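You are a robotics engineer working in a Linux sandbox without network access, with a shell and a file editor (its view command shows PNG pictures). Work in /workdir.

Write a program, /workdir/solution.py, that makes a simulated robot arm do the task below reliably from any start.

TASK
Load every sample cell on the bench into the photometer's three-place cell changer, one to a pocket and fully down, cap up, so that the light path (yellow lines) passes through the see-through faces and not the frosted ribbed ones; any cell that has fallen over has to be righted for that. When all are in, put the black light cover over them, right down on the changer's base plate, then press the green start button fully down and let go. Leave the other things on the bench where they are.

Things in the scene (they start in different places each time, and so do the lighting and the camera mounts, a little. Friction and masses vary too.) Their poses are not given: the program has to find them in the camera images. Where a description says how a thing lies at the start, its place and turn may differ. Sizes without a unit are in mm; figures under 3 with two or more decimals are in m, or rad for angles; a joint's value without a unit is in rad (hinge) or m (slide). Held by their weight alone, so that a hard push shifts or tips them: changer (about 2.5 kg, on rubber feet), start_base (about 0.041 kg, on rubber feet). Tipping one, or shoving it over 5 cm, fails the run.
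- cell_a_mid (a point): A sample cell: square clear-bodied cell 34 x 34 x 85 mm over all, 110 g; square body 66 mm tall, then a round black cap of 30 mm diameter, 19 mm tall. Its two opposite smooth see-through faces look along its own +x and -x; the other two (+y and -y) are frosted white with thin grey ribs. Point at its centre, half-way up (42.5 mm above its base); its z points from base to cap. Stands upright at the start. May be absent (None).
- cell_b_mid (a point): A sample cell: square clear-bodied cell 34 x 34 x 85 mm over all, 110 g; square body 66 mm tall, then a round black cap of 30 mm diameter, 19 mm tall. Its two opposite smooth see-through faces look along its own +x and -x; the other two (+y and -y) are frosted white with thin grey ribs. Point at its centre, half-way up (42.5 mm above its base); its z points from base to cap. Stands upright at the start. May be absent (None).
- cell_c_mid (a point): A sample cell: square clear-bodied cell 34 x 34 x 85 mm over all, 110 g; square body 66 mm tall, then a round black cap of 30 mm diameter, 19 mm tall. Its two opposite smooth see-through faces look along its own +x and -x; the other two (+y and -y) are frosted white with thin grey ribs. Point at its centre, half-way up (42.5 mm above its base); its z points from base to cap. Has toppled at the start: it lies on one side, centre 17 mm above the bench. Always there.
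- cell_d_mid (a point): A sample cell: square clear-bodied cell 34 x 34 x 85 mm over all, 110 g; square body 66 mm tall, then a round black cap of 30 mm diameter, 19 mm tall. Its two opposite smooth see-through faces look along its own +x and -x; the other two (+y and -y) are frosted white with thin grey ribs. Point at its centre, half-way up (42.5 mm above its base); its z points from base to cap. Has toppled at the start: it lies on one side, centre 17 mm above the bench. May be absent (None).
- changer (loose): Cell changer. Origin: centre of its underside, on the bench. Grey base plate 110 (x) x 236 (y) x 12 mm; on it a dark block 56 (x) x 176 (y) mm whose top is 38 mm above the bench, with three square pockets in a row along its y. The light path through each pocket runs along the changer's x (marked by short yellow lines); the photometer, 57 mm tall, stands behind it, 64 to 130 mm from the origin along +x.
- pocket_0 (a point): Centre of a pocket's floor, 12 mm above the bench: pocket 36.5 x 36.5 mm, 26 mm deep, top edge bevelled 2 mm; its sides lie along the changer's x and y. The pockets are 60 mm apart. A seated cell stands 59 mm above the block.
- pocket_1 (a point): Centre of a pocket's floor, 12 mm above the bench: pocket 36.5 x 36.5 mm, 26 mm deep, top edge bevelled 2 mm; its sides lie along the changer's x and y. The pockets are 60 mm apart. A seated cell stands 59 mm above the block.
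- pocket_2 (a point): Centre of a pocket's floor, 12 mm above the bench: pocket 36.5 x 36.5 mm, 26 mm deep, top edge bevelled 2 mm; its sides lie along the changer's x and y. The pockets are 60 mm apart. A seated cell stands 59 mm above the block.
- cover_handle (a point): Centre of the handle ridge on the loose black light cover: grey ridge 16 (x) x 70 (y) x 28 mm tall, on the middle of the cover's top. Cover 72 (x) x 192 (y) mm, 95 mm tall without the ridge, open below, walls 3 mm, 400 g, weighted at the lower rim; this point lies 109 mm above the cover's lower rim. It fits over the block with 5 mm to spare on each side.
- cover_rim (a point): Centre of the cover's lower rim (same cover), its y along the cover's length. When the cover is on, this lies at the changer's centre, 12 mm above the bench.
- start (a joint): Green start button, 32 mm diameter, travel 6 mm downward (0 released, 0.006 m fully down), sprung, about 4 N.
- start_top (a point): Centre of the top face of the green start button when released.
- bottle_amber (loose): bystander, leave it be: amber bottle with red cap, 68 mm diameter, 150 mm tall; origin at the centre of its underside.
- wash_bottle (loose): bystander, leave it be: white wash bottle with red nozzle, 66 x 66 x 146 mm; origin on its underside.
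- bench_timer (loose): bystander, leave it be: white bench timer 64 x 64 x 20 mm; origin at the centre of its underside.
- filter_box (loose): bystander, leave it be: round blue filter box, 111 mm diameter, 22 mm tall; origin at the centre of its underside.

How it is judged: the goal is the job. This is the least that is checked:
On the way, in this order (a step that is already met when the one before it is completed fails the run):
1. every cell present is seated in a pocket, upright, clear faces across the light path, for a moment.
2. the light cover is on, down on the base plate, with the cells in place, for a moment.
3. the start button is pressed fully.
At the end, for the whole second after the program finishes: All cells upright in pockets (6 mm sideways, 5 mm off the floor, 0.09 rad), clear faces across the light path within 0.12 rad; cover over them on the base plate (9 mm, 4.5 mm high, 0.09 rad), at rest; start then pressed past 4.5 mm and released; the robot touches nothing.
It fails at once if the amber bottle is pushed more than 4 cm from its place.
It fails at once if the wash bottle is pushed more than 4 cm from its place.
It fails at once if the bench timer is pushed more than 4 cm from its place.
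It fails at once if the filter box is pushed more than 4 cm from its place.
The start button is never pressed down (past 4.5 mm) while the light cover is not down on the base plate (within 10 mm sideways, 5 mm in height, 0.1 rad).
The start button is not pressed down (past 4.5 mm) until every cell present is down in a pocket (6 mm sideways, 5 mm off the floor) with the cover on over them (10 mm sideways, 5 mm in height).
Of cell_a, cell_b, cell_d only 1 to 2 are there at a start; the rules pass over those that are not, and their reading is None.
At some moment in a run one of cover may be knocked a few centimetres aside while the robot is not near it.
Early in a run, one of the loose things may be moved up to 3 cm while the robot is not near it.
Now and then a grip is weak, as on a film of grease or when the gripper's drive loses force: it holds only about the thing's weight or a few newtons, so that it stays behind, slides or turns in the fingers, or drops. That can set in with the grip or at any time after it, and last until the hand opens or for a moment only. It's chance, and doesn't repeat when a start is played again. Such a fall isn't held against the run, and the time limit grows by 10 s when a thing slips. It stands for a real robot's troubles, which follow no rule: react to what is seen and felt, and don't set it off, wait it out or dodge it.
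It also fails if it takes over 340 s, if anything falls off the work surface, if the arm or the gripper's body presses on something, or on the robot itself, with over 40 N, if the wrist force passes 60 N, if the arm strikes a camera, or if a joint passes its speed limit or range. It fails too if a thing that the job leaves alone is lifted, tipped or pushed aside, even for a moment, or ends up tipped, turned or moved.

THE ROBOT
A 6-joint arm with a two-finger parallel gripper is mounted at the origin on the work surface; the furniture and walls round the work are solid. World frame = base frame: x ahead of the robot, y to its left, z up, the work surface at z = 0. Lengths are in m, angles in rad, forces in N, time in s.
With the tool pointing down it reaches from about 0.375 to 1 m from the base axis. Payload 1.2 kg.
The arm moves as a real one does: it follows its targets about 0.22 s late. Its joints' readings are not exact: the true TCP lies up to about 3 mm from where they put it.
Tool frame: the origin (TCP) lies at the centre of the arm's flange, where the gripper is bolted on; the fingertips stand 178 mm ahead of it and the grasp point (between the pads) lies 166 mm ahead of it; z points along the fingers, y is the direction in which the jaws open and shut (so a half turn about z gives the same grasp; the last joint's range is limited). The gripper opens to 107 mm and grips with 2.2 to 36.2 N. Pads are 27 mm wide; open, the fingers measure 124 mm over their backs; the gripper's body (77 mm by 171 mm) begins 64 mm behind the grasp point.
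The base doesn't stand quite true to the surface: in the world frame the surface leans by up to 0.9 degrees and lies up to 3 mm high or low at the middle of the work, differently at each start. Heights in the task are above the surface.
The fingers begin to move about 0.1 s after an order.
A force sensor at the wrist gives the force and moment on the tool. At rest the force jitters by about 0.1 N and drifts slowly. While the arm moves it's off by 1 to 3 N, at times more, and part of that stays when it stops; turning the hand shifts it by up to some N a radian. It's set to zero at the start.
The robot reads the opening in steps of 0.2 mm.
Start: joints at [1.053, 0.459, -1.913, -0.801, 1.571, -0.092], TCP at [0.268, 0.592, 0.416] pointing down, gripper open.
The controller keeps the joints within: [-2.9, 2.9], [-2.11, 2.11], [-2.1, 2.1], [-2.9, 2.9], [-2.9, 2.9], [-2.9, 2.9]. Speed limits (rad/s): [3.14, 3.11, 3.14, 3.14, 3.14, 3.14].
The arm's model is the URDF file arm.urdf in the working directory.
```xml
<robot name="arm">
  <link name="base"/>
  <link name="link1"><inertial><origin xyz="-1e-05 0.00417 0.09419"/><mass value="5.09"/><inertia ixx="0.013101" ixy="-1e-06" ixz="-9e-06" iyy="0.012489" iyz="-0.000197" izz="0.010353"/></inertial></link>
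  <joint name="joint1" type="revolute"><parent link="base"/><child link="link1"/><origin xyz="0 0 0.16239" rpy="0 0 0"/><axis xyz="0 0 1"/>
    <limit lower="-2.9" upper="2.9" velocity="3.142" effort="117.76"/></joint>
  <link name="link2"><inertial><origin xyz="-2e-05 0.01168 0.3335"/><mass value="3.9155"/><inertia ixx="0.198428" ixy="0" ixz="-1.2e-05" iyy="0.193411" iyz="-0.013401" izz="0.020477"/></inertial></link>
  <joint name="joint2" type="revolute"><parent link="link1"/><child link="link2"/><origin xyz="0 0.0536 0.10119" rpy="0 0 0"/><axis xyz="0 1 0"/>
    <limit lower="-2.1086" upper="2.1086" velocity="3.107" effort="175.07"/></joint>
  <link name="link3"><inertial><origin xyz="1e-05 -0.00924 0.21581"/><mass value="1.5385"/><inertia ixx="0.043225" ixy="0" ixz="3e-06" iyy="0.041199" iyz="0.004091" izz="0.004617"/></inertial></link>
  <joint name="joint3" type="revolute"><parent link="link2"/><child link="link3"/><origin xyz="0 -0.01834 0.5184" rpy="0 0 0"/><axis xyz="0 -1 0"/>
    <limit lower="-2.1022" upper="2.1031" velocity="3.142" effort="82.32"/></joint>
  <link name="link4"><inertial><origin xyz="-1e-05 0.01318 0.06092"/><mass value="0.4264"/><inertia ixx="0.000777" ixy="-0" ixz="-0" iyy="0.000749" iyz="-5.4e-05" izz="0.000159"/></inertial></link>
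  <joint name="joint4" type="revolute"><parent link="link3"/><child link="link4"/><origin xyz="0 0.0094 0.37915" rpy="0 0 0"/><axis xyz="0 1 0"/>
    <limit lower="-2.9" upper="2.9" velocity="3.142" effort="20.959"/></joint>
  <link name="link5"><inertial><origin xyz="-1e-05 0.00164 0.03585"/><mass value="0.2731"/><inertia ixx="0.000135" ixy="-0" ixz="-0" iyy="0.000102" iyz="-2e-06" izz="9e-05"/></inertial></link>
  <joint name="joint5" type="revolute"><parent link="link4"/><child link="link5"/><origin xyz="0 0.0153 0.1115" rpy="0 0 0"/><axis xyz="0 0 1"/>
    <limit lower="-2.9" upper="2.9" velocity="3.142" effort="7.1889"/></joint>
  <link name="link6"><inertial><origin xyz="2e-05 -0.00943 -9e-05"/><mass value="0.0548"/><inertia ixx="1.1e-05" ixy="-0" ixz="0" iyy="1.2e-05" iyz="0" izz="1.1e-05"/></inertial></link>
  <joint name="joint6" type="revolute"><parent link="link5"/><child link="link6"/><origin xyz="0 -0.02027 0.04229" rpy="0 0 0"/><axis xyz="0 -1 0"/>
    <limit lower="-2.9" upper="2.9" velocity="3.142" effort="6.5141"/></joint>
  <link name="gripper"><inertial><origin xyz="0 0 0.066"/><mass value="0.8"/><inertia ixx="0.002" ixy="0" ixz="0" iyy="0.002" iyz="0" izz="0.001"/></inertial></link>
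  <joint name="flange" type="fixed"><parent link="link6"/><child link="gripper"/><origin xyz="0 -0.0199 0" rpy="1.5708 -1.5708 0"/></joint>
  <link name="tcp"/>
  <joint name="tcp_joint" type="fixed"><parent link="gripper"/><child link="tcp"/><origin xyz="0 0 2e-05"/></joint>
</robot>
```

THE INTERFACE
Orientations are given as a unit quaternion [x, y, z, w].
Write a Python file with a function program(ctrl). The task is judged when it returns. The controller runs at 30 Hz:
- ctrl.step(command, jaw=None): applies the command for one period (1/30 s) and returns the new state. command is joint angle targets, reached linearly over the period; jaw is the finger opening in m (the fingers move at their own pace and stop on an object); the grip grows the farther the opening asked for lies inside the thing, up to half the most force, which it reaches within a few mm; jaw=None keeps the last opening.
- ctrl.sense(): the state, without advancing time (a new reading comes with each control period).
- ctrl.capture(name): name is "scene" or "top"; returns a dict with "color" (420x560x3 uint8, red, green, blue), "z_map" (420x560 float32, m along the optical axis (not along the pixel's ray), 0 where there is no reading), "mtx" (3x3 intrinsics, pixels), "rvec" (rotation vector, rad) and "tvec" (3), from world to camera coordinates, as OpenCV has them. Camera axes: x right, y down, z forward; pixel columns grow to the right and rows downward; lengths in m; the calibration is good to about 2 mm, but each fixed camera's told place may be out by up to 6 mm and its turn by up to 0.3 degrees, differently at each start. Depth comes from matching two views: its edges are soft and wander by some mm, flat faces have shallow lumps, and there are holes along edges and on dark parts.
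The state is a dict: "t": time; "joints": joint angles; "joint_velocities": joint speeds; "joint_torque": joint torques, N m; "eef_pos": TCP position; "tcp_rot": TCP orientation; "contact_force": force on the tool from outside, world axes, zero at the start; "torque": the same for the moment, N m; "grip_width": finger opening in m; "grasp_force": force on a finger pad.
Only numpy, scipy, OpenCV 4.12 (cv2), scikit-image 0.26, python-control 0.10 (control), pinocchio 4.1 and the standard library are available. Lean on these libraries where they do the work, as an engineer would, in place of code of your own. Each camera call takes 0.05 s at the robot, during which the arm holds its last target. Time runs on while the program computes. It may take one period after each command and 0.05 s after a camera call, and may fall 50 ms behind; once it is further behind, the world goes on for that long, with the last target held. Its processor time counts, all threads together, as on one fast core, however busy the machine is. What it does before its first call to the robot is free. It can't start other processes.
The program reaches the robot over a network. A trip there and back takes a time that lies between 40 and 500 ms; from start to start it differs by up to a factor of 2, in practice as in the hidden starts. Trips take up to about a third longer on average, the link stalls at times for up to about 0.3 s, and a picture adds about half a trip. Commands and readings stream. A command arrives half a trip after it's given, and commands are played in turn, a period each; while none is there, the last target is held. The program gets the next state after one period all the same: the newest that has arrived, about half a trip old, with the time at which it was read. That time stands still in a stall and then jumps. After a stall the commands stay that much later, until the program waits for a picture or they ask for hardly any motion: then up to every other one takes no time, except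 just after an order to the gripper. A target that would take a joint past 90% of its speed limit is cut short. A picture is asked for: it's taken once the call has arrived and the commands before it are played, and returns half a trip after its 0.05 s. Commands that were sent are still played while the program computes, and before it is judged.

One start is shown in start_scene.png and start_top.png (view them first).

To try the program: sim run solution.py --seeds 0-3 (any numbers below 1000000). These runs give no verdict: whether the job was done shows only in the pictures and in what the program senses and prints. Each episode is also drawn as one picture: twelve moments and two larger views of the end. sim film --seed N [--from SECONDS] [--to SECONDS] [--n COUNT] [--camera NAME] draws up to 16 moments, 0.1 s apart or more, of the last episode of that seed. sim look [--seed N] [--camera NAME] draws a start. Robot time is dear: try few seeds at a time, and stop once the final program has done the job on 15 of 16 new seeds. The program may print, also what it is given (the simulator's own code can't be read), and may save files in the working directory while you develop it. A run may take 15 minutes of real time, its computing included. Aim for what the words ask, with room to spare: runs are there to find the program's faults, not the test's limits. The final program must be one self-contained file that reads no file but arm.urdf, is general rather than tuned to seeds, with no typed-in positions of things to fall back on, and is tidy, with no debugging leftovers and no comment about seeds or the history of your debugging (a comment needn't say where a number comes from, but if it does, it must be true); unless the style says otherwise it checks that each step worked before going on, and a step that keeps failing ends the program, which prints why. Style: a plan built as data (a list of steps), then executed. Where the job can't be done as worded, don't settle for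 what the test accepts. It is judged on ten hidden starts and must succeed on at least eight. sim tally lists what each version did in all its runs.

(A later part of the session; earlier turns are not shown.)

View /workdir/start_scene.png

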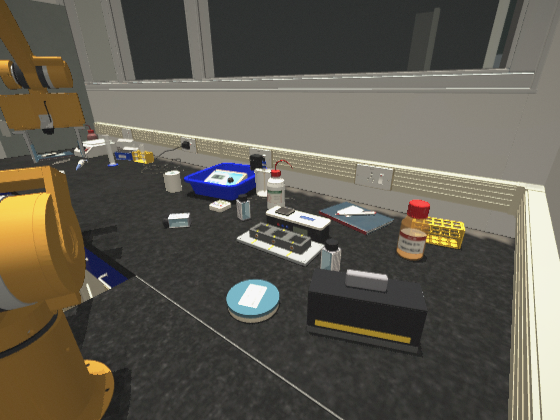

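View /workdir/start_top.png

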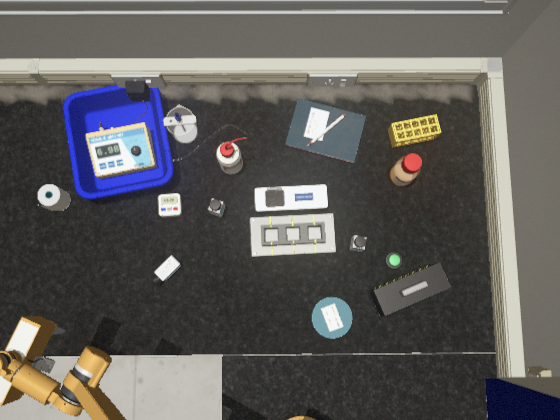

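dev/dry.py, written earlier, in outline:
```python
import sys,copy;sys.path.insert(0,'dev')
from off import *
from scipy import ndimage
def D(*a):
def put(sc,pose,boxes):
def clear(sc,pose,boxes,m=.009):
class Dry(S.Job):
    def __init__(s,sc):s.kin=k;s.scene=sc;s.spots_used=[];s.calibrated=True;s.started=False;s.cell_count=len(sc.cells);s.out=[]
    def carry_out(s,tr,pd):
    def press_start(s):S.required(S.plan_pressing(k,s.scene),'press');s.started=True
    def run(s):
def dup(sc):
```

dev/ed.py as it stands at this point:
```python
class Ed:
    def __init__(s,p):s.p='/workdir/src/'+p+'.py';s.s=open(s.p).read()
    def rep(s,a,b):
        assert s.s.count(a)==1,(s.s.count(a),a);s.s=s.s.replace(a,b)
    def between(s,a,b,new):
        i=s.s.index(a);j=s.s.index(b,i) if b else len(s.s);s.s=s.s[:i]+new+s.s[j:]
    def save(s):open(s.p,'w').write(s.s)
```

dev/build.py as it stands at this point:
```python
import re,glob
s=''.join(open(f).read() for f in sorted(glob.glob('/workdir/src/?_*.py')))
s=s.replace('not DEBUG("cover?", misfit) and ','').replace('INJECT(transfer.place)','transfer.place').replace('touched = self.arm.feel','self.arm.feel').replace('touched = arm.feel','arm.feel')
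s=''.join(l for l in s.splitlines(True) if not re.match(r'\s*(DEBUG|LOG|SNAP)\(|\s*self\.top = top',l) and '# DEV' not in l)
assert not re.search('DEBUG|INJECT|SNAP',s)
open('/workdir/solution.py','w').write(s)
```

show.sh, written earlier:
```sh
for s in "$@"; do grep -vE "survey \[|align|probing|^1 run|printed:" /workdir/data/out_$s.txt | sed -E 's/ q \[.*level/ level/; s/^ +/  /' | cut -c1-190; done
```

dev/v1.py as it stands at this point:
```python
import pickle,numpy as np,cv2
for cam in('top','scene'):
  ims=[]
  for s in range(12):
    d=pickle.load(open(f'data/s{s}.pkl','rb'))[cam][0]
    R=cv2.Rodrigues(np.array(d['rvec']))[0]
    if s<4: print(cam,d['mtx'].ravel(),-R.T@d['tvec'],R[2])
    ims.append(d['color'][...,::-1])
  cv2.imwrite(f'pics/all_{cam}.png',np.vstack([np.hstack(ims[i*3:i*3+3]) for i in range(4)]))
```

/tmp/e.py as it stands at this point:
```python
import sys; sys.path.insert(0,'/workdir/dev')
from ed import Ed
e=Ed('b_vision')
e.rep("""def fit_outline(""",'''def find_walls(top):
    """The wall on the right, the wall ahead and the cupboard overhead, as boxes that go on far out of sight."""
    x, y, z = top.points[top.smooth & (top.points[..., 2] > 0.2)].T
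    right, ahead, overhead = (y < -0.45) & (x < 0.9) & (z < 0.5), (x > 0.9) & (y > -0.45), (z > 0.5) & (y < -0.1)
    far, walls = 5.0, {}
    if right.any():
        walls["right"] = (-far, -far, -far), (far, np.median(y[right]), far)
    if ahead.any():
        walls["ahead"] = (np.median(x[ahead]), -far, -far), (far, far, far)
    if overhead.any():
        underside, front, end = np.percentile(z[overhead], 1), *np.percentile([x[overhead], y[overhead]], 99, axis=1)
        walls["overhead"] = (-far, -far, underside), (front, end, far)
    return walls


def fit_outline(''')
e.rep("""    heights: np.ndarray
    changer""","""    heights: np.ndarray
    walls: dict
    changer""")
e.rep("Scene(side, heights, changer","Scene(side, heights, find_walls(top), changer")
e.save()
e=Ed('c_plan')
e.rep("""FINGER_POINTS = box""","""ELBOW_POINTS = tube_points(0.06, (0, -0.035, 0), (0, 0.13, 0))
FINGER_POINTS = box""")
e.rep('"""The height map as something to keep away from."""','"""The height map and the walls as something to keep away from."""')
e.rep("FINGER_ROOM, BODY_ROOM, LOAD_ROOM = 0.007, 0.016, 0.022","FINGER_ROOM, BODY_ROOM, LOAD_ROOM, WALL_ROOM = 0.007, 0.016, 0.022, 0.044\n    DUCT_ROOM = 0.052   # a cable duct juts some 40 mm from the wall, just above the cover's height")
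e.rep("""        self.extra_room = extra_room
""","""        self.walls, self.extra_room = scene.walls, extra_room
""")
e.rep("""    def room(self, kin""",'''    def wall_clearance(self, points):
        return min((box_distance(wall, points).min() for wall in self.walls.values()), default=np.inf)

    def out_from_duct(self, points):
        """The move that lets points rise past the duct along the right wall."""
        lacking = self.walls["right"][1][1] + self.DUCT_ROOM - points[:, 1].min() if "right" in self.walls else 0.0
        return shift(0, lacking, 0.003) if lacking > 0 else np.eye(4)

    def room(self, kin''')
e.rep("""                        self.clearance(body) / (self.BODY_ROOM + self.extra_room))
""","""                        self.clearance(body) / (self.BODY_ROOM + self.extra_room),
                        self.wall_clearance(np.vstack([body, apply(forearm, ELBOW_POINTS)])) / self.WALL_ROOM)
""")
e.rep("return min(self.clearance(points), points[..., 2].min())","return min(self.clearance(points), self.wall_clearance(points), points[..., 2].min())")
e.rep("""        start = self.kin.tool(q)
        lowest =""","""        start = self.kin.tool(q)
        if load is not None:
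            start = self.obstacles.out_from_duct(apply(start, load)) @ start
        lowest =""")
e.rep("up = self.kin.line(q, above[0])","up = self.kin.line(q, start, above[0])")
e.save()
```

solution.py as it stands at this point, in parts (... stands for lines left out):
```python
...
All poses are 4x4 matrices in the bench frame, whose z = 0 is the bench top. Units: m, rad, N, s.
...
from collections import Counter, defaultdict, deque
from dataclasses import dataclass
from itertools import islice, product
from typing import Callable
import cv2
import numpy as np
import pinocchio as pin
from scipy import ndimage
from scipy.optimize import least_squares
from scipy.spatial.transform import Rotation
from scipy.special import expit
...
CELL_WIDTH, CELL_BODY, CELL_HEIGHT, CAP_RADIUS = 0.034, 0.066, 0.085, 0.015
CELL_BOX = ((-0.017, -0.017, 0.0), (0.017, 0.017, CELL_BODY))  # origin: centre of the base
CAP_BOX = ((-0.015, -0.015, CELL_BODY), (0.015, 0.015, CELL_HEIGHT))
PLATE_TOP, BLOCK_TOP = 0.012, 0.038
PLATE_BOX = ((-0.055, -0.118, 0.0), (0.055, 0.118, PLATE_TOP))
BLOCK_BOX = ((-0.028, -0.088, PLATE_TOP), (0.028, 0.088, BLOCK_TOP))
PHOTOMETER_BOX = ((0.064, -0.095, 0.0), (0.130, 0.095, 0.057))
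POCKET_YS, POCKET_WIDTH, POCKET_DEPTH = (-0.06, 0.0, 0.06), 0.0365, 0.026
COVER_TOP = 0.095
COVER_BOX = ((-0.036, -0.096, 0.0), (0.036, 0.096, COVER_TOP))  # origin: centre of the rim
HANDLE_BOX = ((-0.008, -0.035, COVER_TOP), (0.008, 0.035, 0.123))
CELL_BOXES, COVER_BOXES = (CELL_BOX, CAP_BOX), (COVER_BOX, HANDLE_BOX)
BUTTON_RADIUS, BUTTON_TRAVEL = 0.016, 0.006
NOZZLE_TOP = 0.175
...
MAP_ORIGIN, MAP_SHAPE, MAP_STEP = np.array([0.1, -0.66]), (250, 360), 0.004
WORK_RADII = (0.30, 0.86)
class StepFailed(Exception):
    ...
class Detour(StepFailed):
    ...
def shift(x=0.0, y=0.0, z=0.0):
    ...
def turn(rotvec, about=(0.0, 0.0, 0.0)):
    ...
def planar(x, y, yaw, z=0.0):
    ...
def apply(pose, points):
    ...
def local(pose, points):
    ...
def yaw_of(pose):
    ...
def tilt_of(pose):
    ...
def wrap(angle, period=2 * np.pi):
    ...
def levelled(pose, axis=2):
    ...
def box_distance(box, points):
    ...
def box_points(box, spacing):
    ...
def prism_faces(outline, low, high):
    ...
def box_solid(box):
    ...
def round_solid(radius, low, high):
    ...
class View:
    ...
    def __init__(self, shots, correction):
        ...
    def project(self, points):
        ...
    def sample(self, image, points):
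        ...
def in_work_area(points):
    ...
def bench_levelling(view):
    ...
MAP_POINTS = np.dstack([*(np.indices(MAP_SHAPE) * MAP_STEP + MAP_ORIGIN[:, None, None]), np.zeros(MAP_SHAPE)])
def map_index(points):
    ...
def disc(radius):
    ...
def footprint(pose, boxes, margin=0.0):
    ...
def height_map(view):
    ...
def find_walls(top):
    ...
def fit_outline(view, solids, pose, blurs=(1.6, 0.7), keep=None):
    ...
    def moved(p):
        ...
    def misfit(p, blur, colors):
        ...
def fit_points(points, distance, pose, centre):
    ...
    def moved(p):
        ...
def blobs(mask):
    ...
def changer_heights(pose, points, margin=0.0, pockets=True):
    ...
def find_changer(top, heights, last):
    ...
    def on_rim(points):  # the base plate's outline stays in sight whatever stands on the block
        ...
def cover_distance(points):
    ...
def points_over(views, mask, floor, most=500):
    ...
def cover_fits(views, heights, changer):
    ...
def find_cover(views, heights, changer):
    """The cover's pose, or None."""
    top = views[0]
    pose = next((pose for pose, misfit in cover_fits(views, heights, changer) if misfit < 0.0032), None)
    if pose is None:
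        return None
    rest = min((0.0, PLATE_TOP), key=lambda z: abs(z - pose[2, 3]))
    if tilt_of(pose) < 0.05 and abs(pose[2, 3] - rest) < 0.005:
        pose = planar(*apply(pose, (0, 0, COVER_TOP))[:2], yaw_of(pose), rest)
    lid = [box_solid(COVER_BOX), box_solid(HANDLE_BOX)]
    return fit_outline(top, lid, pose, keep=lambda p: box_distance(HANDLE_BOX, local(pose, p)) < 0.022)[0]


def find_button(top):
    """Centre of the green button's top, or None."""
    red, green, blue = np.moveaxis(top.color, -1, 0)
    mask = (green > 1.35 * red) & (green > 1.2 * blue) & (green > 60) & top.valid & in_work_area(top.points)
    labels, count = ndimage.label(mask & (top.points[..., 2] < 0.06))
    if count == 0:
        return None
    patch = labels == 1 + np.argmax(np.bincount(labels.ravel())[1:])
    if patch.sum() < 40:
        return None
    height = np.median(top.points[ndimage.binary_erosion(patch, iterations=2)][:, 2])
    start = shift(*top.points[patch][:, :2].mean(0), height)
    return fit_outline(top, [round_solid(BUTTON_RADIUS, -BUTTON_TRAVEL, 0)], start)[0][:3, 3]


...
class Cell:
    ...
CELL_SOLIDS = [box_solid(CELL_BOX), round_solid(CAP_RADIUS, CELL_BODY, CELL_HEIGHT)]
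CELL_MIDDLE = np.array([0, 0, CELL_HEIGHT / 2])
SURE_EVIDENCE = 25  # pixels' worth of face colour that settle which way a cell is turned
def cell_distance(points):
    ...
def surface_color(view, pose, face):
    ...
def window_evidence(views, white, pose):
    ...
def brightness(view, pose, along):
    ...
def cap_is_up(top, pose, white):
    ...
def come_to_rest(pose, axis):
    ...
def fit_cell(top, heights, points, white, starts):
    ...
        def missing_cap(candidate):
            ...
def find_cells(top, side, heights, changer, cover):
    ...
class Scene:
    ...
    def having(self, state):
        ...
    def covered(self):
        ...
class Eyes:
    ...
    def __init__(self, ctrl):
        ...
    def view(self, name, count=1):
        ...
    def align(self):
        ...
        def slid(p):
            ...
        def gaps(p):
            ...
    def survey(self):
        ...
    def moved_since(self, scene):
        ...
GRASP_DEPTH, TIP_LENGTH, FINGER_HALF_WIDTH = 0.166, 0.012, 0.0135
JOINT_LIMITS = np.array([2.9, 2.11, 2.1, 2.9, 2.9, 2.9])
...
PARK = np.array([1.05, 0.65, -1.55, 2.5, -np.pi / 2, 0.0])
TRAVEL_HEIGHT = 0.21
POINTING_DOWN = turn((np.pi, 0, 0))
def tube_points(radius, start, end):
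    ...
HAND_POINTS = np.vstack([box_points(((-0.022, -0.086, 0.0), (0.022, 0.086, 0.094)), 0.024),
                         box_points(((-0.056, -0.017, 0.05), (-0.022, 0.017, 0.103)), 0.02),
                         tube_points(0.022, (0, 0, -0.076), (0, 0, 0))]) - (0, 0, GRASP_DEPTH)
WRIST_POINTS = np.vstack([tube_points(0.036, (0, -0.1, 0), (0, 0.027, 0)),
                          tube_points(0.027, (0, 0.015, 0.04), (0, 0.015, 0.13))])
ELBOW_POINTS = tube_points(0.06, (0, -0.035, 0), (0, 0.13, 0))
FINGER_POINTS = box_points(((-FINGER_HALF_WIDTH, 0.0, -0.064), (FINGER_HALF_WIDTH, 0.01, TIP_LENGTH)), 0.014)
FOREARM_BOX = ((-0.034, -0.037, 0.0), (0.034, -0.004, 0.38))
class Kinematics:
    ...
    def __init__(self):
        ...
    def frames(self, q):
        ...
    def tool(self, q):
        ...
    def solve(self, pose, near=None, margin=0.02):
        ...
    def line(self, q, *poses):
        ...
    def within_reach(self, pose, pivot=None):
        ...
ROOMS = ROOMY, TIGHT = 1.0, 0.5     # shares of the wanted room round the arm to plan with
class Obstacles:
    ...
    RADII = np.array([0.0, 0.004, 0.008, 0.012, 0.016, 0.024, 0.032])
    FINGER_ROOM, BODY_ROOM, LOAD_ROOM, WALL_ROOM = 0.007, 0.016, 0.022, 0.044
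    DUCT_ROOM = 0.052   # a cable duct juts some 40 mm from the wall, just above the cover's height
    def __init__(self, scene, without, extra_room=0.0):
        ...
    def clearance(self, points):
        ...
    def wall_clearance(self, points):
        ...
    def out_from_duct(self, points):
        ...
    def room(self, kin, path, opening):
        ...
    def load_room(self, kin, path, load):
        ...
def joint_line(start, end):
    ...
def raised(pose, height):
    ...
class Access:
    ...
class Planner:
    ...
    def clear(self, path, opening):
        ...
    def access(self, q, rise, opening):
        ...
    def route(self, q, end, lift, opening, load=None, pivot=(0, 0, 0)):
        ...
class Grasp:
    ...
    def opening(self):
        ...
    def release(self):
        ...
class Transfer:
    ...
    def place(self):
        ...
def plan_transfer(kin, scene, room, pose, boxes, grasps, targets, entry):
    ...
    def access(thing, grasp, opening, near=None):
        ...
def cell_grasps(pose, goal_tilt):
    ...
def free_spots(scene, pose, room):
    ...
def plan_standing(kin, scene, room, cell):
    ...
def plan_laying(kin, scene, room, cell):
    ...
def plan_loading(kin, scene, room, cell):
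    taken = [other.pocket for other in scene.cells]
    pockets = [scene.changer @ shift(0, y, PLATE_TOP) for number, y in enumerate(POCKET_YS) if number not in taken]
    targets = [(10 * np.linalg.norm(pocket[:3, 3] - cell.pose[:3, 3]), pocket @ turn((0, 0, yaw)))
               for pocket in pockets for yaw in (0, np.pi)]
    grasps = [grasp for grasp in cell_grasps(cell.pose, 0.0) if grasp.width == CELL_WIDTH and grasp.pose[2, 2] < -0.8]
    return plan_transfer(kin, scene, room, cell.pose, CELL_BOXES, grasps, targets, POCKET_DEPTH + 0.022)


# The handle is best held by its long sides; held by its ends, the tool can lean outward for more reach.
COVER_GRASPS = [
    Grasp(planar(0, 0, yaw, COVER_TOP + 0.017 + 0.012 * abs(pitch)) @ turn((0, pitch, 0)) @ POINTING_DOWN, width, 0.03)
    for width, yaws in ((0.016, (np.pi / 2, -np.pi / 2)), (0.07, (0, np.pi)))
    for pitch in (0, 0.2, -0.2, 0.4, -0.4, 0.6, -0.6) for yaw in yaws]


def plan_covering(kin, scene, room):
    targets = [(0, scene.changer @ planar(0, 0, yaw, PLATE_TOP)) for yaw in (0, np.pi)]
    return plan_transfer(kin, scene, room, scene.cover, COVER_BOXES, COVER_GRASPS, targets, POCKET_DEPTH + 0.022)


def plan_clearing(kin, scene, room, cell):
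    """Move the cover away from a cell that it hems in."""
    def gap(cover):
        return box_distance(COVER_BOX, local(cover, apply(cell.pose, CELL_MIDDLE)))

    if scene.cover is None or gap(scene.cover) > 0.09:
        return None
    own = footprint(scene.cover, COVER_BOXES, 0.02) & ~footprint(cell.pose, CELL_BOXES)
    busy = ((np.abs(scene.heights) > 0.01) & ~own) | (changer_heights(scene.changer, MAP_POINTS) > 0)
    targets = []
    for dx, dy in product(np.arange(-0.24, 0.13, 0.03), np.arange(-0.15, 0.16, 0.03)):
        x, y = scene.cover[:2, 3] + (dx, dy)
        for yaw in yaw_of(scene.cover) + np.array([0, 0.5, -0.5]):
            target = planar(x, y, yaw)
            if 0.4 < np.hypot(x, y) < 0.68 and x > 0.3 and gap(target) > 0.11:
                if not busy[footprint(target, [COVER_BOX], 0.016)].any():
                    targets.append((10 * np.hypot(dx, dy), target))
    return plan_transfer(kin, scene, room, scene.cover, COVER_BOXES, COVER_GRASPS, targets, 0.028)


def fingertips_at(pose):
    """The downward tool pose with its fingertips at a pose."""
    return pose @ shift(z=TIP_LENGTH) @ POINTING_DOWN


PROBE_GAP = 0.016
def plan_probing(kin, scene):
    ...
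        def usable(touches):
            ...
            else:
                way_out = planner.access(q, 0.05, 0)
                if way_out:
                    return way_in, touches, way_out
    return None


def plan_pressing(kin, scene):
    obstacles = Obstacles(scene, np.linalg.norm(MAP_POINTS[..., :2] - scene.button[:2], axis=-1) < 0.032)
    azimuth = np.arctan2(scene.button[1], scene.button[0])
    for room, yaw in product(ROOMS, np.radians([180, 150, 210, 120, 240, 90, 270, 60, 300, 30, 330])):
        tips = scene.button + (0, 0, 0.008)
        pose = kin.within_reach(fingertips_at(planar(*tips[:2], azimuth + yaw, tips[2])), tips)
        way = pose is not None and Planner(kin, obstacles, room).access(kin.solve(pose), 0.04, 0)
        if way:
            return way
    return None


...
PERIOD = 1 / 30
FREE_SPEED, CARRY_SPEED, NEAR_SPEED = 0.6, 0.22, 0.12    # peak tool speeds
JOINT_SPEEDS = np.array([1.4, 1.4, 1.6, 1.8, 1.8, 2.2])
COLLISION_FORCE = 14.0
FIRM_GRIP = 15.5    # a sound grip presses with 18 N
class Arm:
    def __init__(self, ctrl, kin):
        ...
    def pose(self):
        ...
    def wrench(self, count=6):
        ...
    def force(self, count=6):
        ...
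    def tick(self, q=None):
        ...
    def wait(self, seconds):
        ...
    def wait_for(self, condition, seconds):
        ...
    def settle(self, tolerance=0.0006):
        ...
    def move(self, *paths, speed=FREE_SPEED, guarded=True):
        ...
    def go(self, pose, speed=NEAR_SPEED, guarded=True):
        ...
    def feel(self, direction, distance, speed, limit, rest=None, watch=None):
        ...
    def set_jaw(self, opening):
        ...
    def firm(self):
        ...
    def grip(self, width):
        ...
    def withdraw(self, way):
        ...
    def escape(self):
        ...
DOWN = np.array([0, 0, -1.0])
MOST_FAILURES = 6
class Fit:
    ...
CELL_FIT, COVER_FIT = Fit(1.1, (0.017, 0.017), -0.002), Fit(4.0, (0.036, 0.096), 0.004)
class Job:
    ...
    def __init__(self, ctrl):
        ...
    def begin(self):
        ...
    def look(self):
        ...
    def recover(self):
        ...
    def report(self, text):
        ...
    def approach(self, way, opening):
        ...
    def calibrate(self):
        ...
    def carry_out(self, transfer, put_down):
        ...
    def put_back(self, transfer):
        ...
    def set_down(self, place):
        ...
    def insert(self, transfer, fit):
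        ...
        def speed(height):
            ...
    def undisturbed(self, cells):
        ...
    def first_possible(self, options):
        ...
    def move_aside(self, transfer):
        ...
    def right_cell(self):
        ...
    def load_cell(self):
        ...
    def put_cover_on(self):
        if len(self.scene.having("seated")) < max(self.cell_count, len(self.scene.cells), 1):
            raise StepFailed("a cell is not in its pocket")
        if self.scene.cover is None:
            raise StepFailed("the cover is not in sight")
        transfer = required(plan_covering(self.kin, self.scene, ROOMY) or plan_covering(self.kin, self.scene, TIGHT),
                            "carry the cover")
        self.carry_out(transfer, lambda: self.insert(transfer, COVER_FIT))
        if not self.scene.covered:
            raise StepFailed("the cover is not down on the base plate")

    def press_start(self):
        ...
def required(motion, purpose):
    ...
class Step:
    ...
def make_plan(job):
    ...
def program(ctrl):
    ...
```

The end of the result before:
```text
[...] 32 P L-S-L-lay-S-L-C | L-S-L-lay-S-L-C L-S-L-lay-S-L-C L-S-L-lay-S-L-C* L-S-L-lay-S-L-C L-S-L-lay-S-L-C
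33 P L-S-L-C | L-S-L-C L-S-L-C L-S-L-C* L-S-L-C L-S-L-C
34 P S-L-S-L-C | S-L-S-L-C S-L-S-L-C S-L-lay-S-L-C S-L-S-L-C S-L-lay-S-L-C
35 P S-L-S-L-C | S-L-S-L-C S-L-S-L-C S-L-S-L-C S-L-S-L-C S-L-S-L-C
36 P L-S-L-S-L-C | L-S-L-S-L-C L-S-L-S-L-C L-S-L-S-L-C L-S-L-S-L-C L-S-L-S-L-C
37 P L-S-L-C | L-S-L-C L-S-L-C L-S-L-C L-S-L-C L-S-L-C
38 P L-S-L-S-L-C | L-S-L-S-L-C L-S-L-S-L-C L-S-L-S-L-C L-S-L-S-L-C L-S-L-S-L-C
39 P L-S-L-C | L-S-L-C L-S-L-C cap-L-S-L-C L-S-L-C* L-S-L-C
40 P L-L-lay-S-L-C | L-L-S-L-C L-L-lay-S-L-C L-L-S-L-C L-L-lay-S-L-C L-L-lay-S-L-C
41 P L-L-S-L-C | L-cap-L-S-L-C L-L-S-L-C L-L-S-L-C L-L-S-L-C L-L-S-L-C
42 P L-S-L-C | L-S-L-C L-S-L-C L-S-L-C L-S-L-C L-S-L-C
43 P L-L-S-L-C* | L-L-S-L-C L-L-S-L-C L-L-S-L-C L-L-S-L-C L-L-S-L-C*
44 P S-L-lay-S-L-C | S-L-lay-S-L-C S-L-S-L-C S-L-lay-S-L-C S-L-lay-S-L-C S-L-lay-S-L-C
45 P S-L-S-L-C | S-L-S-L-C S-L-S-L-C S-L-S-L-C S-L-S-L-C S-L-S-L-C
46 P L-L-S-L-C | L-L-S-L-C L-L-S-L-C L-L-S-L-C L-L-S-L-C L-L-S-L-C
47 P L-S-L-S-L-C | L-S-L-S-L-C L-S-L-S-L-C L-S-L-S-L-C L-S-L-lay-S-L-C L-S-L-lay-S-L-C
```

```bash
cd /workdir && cat > dev/wall5.py <<'EOF'
import sys,glob;sys.path.insert(0,'dev')
from dry import *
S.DEBUG=lambda *a:None
def get(s):
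    e=S.Eyes(Fake(pickle.load(open(f'data/s{s}.pkl','rb'))));e.align();sc=e.survey();k.world_from_bench=e.world_from_bench;return sc
if sys.argv[1]=='b':
    B=[get(s).button[:2].round(2).tolist() for s in range(48)];print(sorted(B,key=lambda b:b[1]),B[18])
    sc=get(3);sc.heights[:]=np.where(S.MAP_POINTS[...,1]<-.48,sc.heights,0);sc.changer=S.planar(.6,.2,0)
    for x in np.arange(.7,.3,-.04):
        row=[]
        for y in np.arange(-.24,-.47,-.02):
            sc.button=np.array([x,y,.025]);row.append('#' if S.plan_pressing(k,sc) else '.')
        print('%.2f'%x,*row)
else:
  for s in map(int,sys.argv[1:]):
    sc=get(s);S.DEBUG=D;print(s,sc.changer[:2,3],sc.walls['right'][1][1])
    for c,y in zip(sc.cells,S.POCKET_YS):clear(sc,c.pose,CB);c.pose=sc.changer@S.shift(0,y,.012);c.state='seated'
    clear(sc,sc.cover,S.COVER_BOXES,.02)
    for x in np.arange(.72,.36,-.04):
        out=[]
        for yaw in(-.35,0,.35):
            row=''
            for y in np.arange(-.3,-.43,-.02):
                s2=dup(sc);p=s2.cover=S.planar(x,y,yaw)
                if s2.heights[S.footprint(p,S.COVER_BOXES)&(S.MAP_POINTS[...,1]>-.47)].max()>.011:row+=' ';continue
                put(s2,p,S.COVER_BOXES);row+='#' if S.plan_covering(k,s2,1.) else '*' if S.plan_covering(k,s2,.5) else '.'
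            out.append(row)
        print('%.2f'%x,' | '.join(out),flush=True)
EOF
export OPENBLAS_NUM_THREADS=1; python3 dev/wall5.py b >/tmp/b.txt & python3 dev/wall5.py 2 15 >/tmp/c1.txt & python3 dev/wall5.py 105 20 > /tmp/c2.txt & python3 dev/wall5.py 33 43 >/tmp/c3.txt; wait; cat /tmp/b.txt /tmp/c?.txt
```

```text
[[0.6, -0.32], [0.56, -0.31], [0.41, -0.31], [0.48, -0.31], [0.32, -0.3], [0.47, -0.3], [0.43, -0.3], [0.38, -0.29], [0.54, -0.28], [0.36, -0.28], [0.35, -0.28], [0.36, -0.28], [0.41, -0.28], [0.44, -0.28], [0.58, -0.27], [0.37, -0.27], [0.37, -0.26], [0.5, -0.26], [0.38, -0.25], [0.59, -0.25], [0.4, -0.25], [0.47, -0.24], [0.42, -0.24], [0.56, -0.23], [0.51, -0.22], [0.47, -0.22], [0.36, -0.22], [0.39, -0.21], [0.62, -0.21], [0.37, -0.21], [0.52, -0.19], [0.48, -0.16], [0.41, -0.16], [0.45, -0.16], [0.41, -0.15], [0.57, -0.13], [0.47, -0.13], [0.48, -0.13], [0.4, -0.12], [0.47, -0.12], [0.45, -0.12], [0.46, -0.12], [0.58, -0.12], [0.51, -0.11], [0.43, -0.1], [0.5, -0.1], [0.59, -0.09], [0.53, -0.09]] [0.41, -0.31]
0.70 # # # # # # . . . . . .
0.66 # # # # # . . . . . . .
0.62 # # # # # . . . . . . .
0.58 # # # # # . . . . . . .
0.54 # # # # . . . . . . . .
0.50 # # # # . . . . . . . .
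0.46 # # # # . . . . . . . .
0.42 # # # # . . . . . . . .
0.38 # # # # . . . . . . . .
0.34 # # # # . . . . . . . .
2 [ 0.5738 -0.0511] -0.5366814907008823
0.72         |         |        
0.68         |         |        
0.64         |       . |   **.  
0.60      ** |         |        
0.56         |         |        
0.52         |         |        
0.48         |         |        
0.44         |         |  #     
0.40         | ##      | ##*    
15 [ 0.6328 -0.0218] -0.5375100706428121
0.72         |         |        
0.68         |         |        
0.64         |         |        
0.60 #*      | ***     |        
0.56 ####*.. |  ###*.. |  ###*..
0.52  ###*.. |  ###*.. |  ###*..
0.48 ####*.. |  ###*.. | ####*..
0.44 ####*.. | ####*.. | ##***..
0.40 ###*... | *****.. | ##***..
105 [ 0.6186 -0.0369] -0.5309822410352818
0.72      .. |      .. |      **
0.68      .. |      *. |     ***
0.64         |   #     | *.*###*
0.60 ###     | ###     | ###    
0.56 ######* | ######* | ####   
0.52 #####*. | ######* | ######*
0.48 #####*. | ######* | ######*
0.44 #####*. |    ###* |    ***.
0.40    ##*. |    **** |    *...
20 [0.6142 0.0376] -0.5452644671720417
0.72         |         |        
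0.68         |         |        
0.64         | #**     |  **    
0.60 #####*. |   ###*. |   ##   
0.56   ##*.. |   ###*. |   ##  .
0.52     *.. |         |        
0.48         |         |        
0.44         |         |     *..
0.40   ##  . |   ***.. | ###**..
33 [0.5995 0.0205] -0.5408464364336403
0.72         |         |        
0.68         |         |        
0.64       . |       . |    **..
0.60      .. | #**##*. | *#*#*..
0.56 ####*.. | ####*.. | ####*..
0.52 ####*.. | ####*.. | ####*..
0.48 ####*   | ####*.. | ####*..
0.44 ####    | ####    | ####*  
0.40 ###     | ##*     | ###    
43 [0.5387 0.0545] -0.5344952484850232
0.72         |         |        
0.68         |         |        
0.64 ##      | **      | **     
0.60 ###     | ###     | ###    
0.56 ####*** | ######* | ###    
0.52 ####*** | ######* | ######*
0.48 ####**. | ######* | ####***
0.44 ###*.*. | ####*** |  #*****
0.40  ##*.*. |   ***** |   ***..
```

```bash
cd /workdir && cat > /tmp/e.py <<'EOF'
import sys; sys.path.insert(0,'/workdir/dev')
from ed import Ed
e=Ed('c_plan')
e.between("def plan_clearing(","def fingertips_at(",'''def plan_cover_aside(kin, scene, room, wanted):
    """Put the cover on the nearest free part of the bench where wanted holds for its pose."""
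    own = footprint(scene.cover, COVER_BOXES, 0.02)
    for cell in scene.cells:
        own &= ~footprint(cell.pose, CELL_BOXES)
    busy = ((np.abs(scene.heights) > 0.01) & ~own) | (changer_heights(scene.changer, MAP_POINTS) > 0)
    targets = []
    for dx, dy in product(np.arange(-0.24, 0.13, 0.03), np.arange(-0.15, 0.16, 0.03)):
        x, y = scene.cover[:2, 3] + (dx, dy)
        for yaw in yaw_of(scene.cover) + np.array([0, 0.5, -0.5]):
            target = planar(x, y, yaw)
            if 0.4 < np.hypot(x, y) < 0.68 and x > 0.3 and wanted(target):
                if not busy[footprint(target, [COVER_BOX], 0.016)].any():
                    targets.append((10 * np.hypot(dx, dy), target))
    return plan_transfer(kin, scene, room, scene.cover, COVER_BOXES, COVER_GRASPS, targets, 0.028)


def plan_clearing(kin, scene, room, cell):
    """Move the cover away from a cell that it hems in."""
    def gap(cover):
        return box_distance(COVER_BOX, local(cover, apply(cell.pose, CELL_MIDDLE)))

    if scene.cover is None or gap(scene.cover) > 0.09:
        return None
    return plan_cover_aside(kin, scene, room, lambda target: gap(target) > 0.11)


def plan_fetching(kin, scene):
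    """Move the cover out from the wall, for when no grasp suits both its place there and the changer."""
    return plan_cover_aside(kin, scene, TIGHT, lambda target: target[1, 3] > scene.cover[1, 3] + 0.05)


''')
e.between("    for room, yaw in product(ROOMS, np.radians([180","    return None\n\n\n# ----" if "    return None\n\n\n# ----" in e.s else None,'''    yaws = azimuth + np.radians([180, 150, 210, 120, 240, 90, 270, 60, 300, 30, 330])
    tips = scene.button + (0, 0, 0.008)
    for (room, lean), yaw in product(product(ROOMS, (0.0, 0.15, 0.3, 0.45)), yaws):  # leaning away from the wall
        pose = kin.within_reach(turn((-lean, 0, 0), tips) @ fingertips_at(planar(*tips[:2], yaw, tips[2])), tips)
        if pose is None:
            continue
        # The lowest part of the shut fingertips goes over the middle of the button.
        corners = apply(pose, list(product((-FINGER_HALF_WIDTH, FINGER_HALF_WIDTH), (-0.007, 0.007), [TIP_LENGTH])))
        lowest = corners[corners[:, 2] < corners[:, 2].min() + 0.001].mean(0)
        way = Planner(kin, obstacles, room).access(kin.solve(shift(*tips - lowest) @ pose), 0.04, 0)
        if way:
            return way
    return None


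''')
e.rep("for pitch in (0, 0.2, -0.2, 0.4, -0.4, 0.6, -0.6) for yaw","for pitch in (0, 0.2, -0.2, 0.4, -0.4, 0.6, -0.6, 0.8, -0.8) for yaw")
e.save()
e=Ed('d_run')
e.between("        transfer = required(plan_covering(","        self.carry_out(transfer, lambda: self.insert(transfer, COVER_FIT))",'''        transfer = plan_covering(self.kin, self.scene, ROOMY) or plan_covering(self.kin, self.scene, TIGHT)
        if transfer is None:
            self.move_aside(required(plan_fetching(self.kin, self.scene), "carry the cover"))
            raise Detour("had to bring it within easier reach first")
''')
e.save()
EOF
tail -20 src/c_plan.py; head -5 src/d_run.py; python3 /tmp/e.py; python3 dev/build.py
sed -i "s/else '\.'$/else 'f' if S.plan_fetching(k,s2) else '.'/" dev/wall5.py
export OPENBLAS_NUM_THREADS=1; python3 dev/wall5.py b >/tmp/b.txt & python3 dev/wall5.py 2 15 >/tmp/c1.txt & python3 dev/wall5.py 105 20 > /tmp/c2.txt & python3 dev/wall5.py 33 43 >/tmp/c3.txt; wait; tail -n +2 /tmp/b.txt; cat /tmp/c?.txt; grep -n -A22 "def plan_pressing" solution.py
```

```text
            else:
                way_out = planner.access(q, 0.05, 0)
                if way_out:
                    DEBUG("probing room", room, len(touches))
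                    return way_in, touches, way_out
    return None


def plan_pressing(kin, scene):
    obstacles = Obstacles(scene, np.linalg.norm(MAP_POINTS[..., :2] - scene.button[:2], axis=-1) < 0.032)
    azimuth = np.arctan2(scene.button[1], scene.button[0])
    for room, yaw in product(ROOMS, np.radians([180, 150, 210, 120, 240, 90, 270, 60, 300, 30, 330])):
        tips = scene.button + (0, 0, 0.008)
        pose = kin.within_reach(fingertips_at(planar(*tips[:2], azimuth + yaw, tips[2])), tips)
        way = pose is not None and Planner(kin, obstacles, room).access(kin.solve(pose), 0.04, 0)
        if way:
            return way
    return None


# ---------------------------------------------------------------- moving the arm

PERIOD = 1 / 30
FREE_SPEED, CARRY_SPEED, NEAR_SPEED = 0.6, 0.22, 0.12    # peak tool speeds
JOINT_SPEEDS = np.array([1.4, 1.4, 1.6, 1.8, 1.8, 2.2])
0.70 # # # # # # . . . . . .
0.66 # # # # # . . . . . . .
0.62 # # # # # . . . . . . .
0.58 # # # # # . . . . . . .
0.54 # # # # . . . . . . . .
0.50 # # # # . . . . . . . .
0.46 # # # # . . . . . . . .
0.42 # # # # . . . . . . . .
0.38 # # # # . . . . . . . .
0.34 # # # # . . . . . . . .
2 [ 0.5738 -0.0511] -0.5366814907008823
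0.72         |         |        
0.68         |         |        
105 [ 0.6186 -0.0369] -0.5309822410352818
33 [0.5995 0.0205] -0.5408464364336403
0.72         |         |        
0.68         |         |        
1071:def plan_pressing(kin, scene):
1072-    obstacles = Obstacles(scene, np.linalg.norm(MAP_POINTS[..., :2] - scene.button[:2], axis=-1) < 0.032)
1073-    azimuth = np.arctan2(scene.button[1], scene.button[0])
1074-    for room, yaw in product(ROOMS, np.radians([180, 150, 210, 120, 240, 90, 270, 60, 300, 30, 330])):
1075-        tips = scene.button + (0, 0, 0.008)
1076-        pose = kin.within_reach(fingertips_at(planar(*tips[:2], azimuth + yaw, tips[2])), tips)
1077-        way = pose is not None and Planner(kin, obstacles, room).access(kin.solve(pose), 0.04, 0)
1078-        if way:
1079-            return way
1080-    return None
1081-
1082-
1083-# ---------------------------------------------------------------- moving the arm
1084-
1085-PERIOD = 1 / 30
1086-FREE_SPEED, CARRY_SPEED, NEAR_SPEED = 0.6, 0.22, 0.12    # peak tool speeds
1087-JOINT_SPEEDS = np.array([1.4, 1.4, 1.6, 1.8, 1.8, 2.2])
1088-COLLISION_FORCE = 14.0
1089-FIRM_GRIP = 15.5    # a sound grip presses with 18 N
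1090-
1091-
1092-class Arm:
1093-    def __init__(self, ctrl, kin):
Traceback (most recent call last):
  File "/tmp/e.py", line 37, in <module>
    e.between("    for room, yaw in product(ROOMS, np.radians([180","    return None\n\n\n# ----" if "    return None\n\n\n# ----" in e.s else None,'''    yaws = azimuth + np.radians([180, 150, 210, 120, 240, 90, 270, 60, 300, 30, 330])
    ~~~~~~~~~^^^^^^^^^^^^^^^^^^^^^^^^^^^^^^^^^^^^^^^^^^^^^^^^^^^^^^^^^^^^^^^^^^^^^^^^^^^^^^^^^^^^^^^^^^^^^^^^^^^^^^^^^^^^^^^^^^^^^^^^^^^^^^^^^^^^^^^^^^^^^^^^^^^^^^^^^^^^^^^^^^^^^^^^^^^^^^^^^^^^^^^^^^^^^^^^^^^^^^^^^^^^^^^^^^^^^^^^^^^^^^^
  File "/workdir/dev/ed.py", line 6, in between
    i=s.s.index(a);j=s.s.index(b,i) if b else len(s.s);s.s=s.s[:i]+new+s.s[j:]
                     ~~~~~~~~~^^^^^
ValueError: substring not found
Traceback (most recent call last):
  File "/workdir/dev/wall5.py", line 26, in <module>
    put(s2,p,S.COVER_BOXES);row+='#' if S.plan_covering(k,s2,1.) else '*' if S.plan_covering(k,s2,.5) else 'f' if S.plan_fetching(k,s2) else '.'
                                                                                                                  ^^^^^^^^^^^^^^^
AttributeError: module 'sol' has no attribute 'plan_fetching'
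Traceback (most recent call last):
  File "/workdir/dev/wall5.py", line 26, in <module>
    put(s2,p,S.COVER_BOXES);row+='#' if S.plan_covering(k,s2,1.) else '*' if S.plan_covering(k,s2,.5) else 'f' if S.plan_fetching(k,s2) else '.'
                                                                                                                  ^^^^^^^^^^^^^^^
AttributeError: module 'sol' has no attribute 'plan_fetching'
Traceback (most recent call last):
  File "/workdir/dev/wall5.py", line 26, in <module>
    put(s2,p,S.COVER_BOXES);row+='#' if S.plan_covering(k,s2,1.) else '*' if S.plan_covering(k,s2,.5) else 'f' if S.plan_fetching(k,s2) else '.'
                                                                                                                  ^^^^^^^^^^^^^^^
AttributeError: module 'sol' has no attribute 'plan_fetching'
```

```bash
cd /workdir && python3 - <<'EOF'
s=open('/tmp/e.py').read()
s=s.replace('''"    return None\\n\\n\\n# ----" if "    return None\\n\\n\\n# ----" in e.s else None''','None')
s=''.join(l for l in s.splitlines(True) if '0.8, -0.8' not in l)
open('/tmp/e.py','w').write(s)
EOF
python3 /tmp/e.py; python3 dev/build.py
export OPENBLAS_NUM_THREADS=1; python3 dev/wall5.py b >/tmp/b.txt & python3 dev/wall5.py 2 15 >/tmp/c1.txt & python3 dev/wall5.py 105 20 > /tmp/c2.txt & python3 dev/wall5.py 33 43 >/tmp/c3.txt; wait; tail -n +2 /tmp/b.txt; cat /tmp/c?.txt; grep -n -A24 "def plan_pressing" solution.py
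```

```text
0.70 # # # # # # # # # # # .
0.66 # # # # # # # # # . . .
0.62 # # # # # # # # # . . .
0.58 # # # # # # # # # . . .
0.54 # # # # # # # # # . . .
0.50 # # # # # # # # # . . .
0.46 # # # # # # # # # . . .
0.42 # # # # # # # # # . . .
0.38 # # # # # # # # # . . .
0.34 # # # # # # # # . . . .
2 [ 0.5738 -0.0511] -0.5366814907008823
0.72         |         |        
0.68         |         |        
0.64         |       f |   **.  
0.60      ** |         |        
0.56         |         |        
0.52         |         |        
0.48         |         |        
0.44         |         |  #     
0.40         | ##      | ##*    
15 [ 0.6328 -0.0218] -0.5375100706428121
0.72         |         |        
0.68         |         |        
0.64         |         |        
0.60 #*      | ***     |        
0.56 ####*ff |  ###*ff |  ###*ff
0.52  ###*ff |  ###*ff |  ###*ff
0.48 ####*ff |  ###*ff | ####*ff
0.44 ####*f. | ####*ff | ##***ff
0.40 ###*ff. | *****ff | ##***ff
105 [ 0.6186 -0.0369] -0.5309822410352818
0.72      .. |      .. |      **
0.68      .. |      *. |     ***
0.64         |   #     | *.*###*
0.60 ###     | ###     | ###    
0.56 ######* | ######* | ####   
0.52 #####*. | ######* | ######*
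0.48 #####*. | ######* | ######*
0.44 #####*. |    ###* |    ***.
0.40    ##*. |    **** |    *ff.
20 [0.6142 0.0376] -0.5452644671720417
0.72         |         |        
0.68         |         |        
0.64         | #**     |  **    
0.60 #####*f |   ###*f |   ##   
0.56   ##*ff |   ###*f |   ##  f
0.52     *ff |         |        
0.48         |         |        
0.44         |         |     *ff
0.40   ##  f |   ***ff | ###**ff
33 [0.5995 0.0205] -0.5408464364336403
0.72         |         |        
0.68         |         |        
0.64       . |       f |    **ff
0.60      ff | #**##*f | *#*#*ff
0.56 ####*ff | ####*ff | ####*ff
0.52 ####*ff | ####*ff | ####*ff
0.48 ####*   | ####*ff | ####*ff
0.44 ####    | ####    | ####*  
0.40 ###     | ##*     | ###    
43 [0.5387 0.0545] -0.5344952484850232
0.72         |         |        
0.68         |         |        
0.64 ##      | **      | **     
0.60 ###     | ###     | ###    
0.56 ####*** | ######* | ###    
0.52 ####*** | ######* | ######*
0.48 ####**. | ######* | ####***
0.44 ###*f*. | ####*** |  #*****
0.40  ##*f*. |   ***** |   ***ff
1083:def plan_pressing(kin, scene):
1084-    obstacles = Obstacles(scene, np.linalg.norm(MAP_POINTS[..., :2] - scene.button[:2], axis=-1) < 0.032)
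1085-    azimuth = np.arctan2(scene.button[1], scene.button[0])
1086-    yaws = azimuth + np.radians([180, 150, 210, 120, 240, 90, 270, 60, 300, 30, 330])
1087-    tips = scene.button + (0, 0, 0.008)
1088-    for (room, lean), yaw in product(product(ROOMS, (0.0, 0.15, 0.3, 0.45)), yaws):  # leaning away from the wall
1089-        pose = kin.within_reach(turn((-lean, 0, 0), tips) @ fingertips_at(planar(*tips[:2], yaw, tips[2])), tips)
1090-        if pose is None:
1091-            continue
1092-        # The lowest part of the shut fingertips goes over the middle of the button.
1093-        corners = apply(pose, list(product((-FINGER_HALF_WIDTH, FINGER_HALF_WIDTH), (-0.007, 0.007), [TIP_LENGTH])))
1094-        lowest = corners[corners[:, 2] < corners[:, 2].min() + 0.001].mean(0)
1095-        way = Planner(kin, obstacles, room).access(kin.solve(shift(*tips - lowest) @ pose), 0.04, 0)
1096-        if way:
1097-            return way
1098-    return None
1099-
1100-
1101-# ---------------------------------------------------------------- moving the arm
1102-
1103-PERIOD = 1 / 30
1104-FREE_SPEED, CARRY_SPEED, NEAR_SPEED = 0.6, 0.22, 0.12    # peak tool speeds
1105-JOINT_SPEEDS = np.array([1.4, 1.4, 1.6, 1.8, 1.8, 2.2])
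1106-COLLISION_FORCE = 14.0
1107-FIRM_GRIP = 15.5    # a sound grip presses with 18 N
```

```bash
cd /workdir && cat > /tmp/e.py <<'EOF'
import sys; sys.path.insert(0,'/workdir/dev')
from ed import Ed
e=Ed('c_plan')
e.between("    yaws = azimuth + np.radians([180","        pose = kin.within_reach(turn((-lean",'''    upright = product([0.0], azimuth + np.radians([180, 150, 210, 120, 240, 90, 270, 60, 300, 30, 330]))
    leaning_from_wall = product((0.15, 0.3, 0.45), np.radians([180, 90, 270]))
    tips = scene.button + (0, 0, 0.008)
    for room, (lean, yaw) in product(ROOMS, [*upright, *leaning_from_wall]):
''')
e.save()
EOF
python3 /tmp/e.py; python3 dev/build.py; OPENBLAS_NUM_THREADS=1 python3 dev/wall5.py b | tail -n +2; cat dev/x_force.py; cat dev/show.sh
```

```text
0.70 # # # # # # # # # . # .
0.66 # # # # # # # # # . . .
0.62 # # # # # # # # # . . .
0.58 # # # # # # # # # . . .
0.54 # # # # # # # # # . . .
0.50 # # # # # # # # # . . .
0.46 # # # # # # # # # . . .
0.42 # # # # # # # # # . . .
0.38 # # # # # # # # # . . .
0.34 # # # # # # # # . . . .
_ps,_cg,_F=plan_standing,cell_grasps,{'n':0}
_rc=Job.right_cell
def _right(self):
    global cell_grasps
    _F['n']+=1;c=self.scene.having('astray')[0]
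    if _F['n']==1:
        cell_grasps=lambda p,g:[x for x in _cg(p,g) if x.width>.08 and tilt_of(p@x.pose@POINTING_DOWN)>.2]
        tr=plan_laying(self.kin,self.scene,1.,c);cell_grasps=_cg
        self.move_aside(tr);raise Detour('forced end grasp')
    if _F['n']==2:
        fake=Cell(self.scene.cover@planar(-.06,.06,0),'standing',None)
        self.move_aside(plan_clearing(self.kin,self.scene,TIGHT,fake));raise Detour('forced clearing')
    _rc(self)
Job.right_cell=_right
for s in "$@"; do grep -vE "survey \[|align|probing|^1 run|printed:" /workdir/data/out_$s.txt | sed -E 's/ q \[.*level/ level/; s/^ +/  /' | cut -c1-190; done
```

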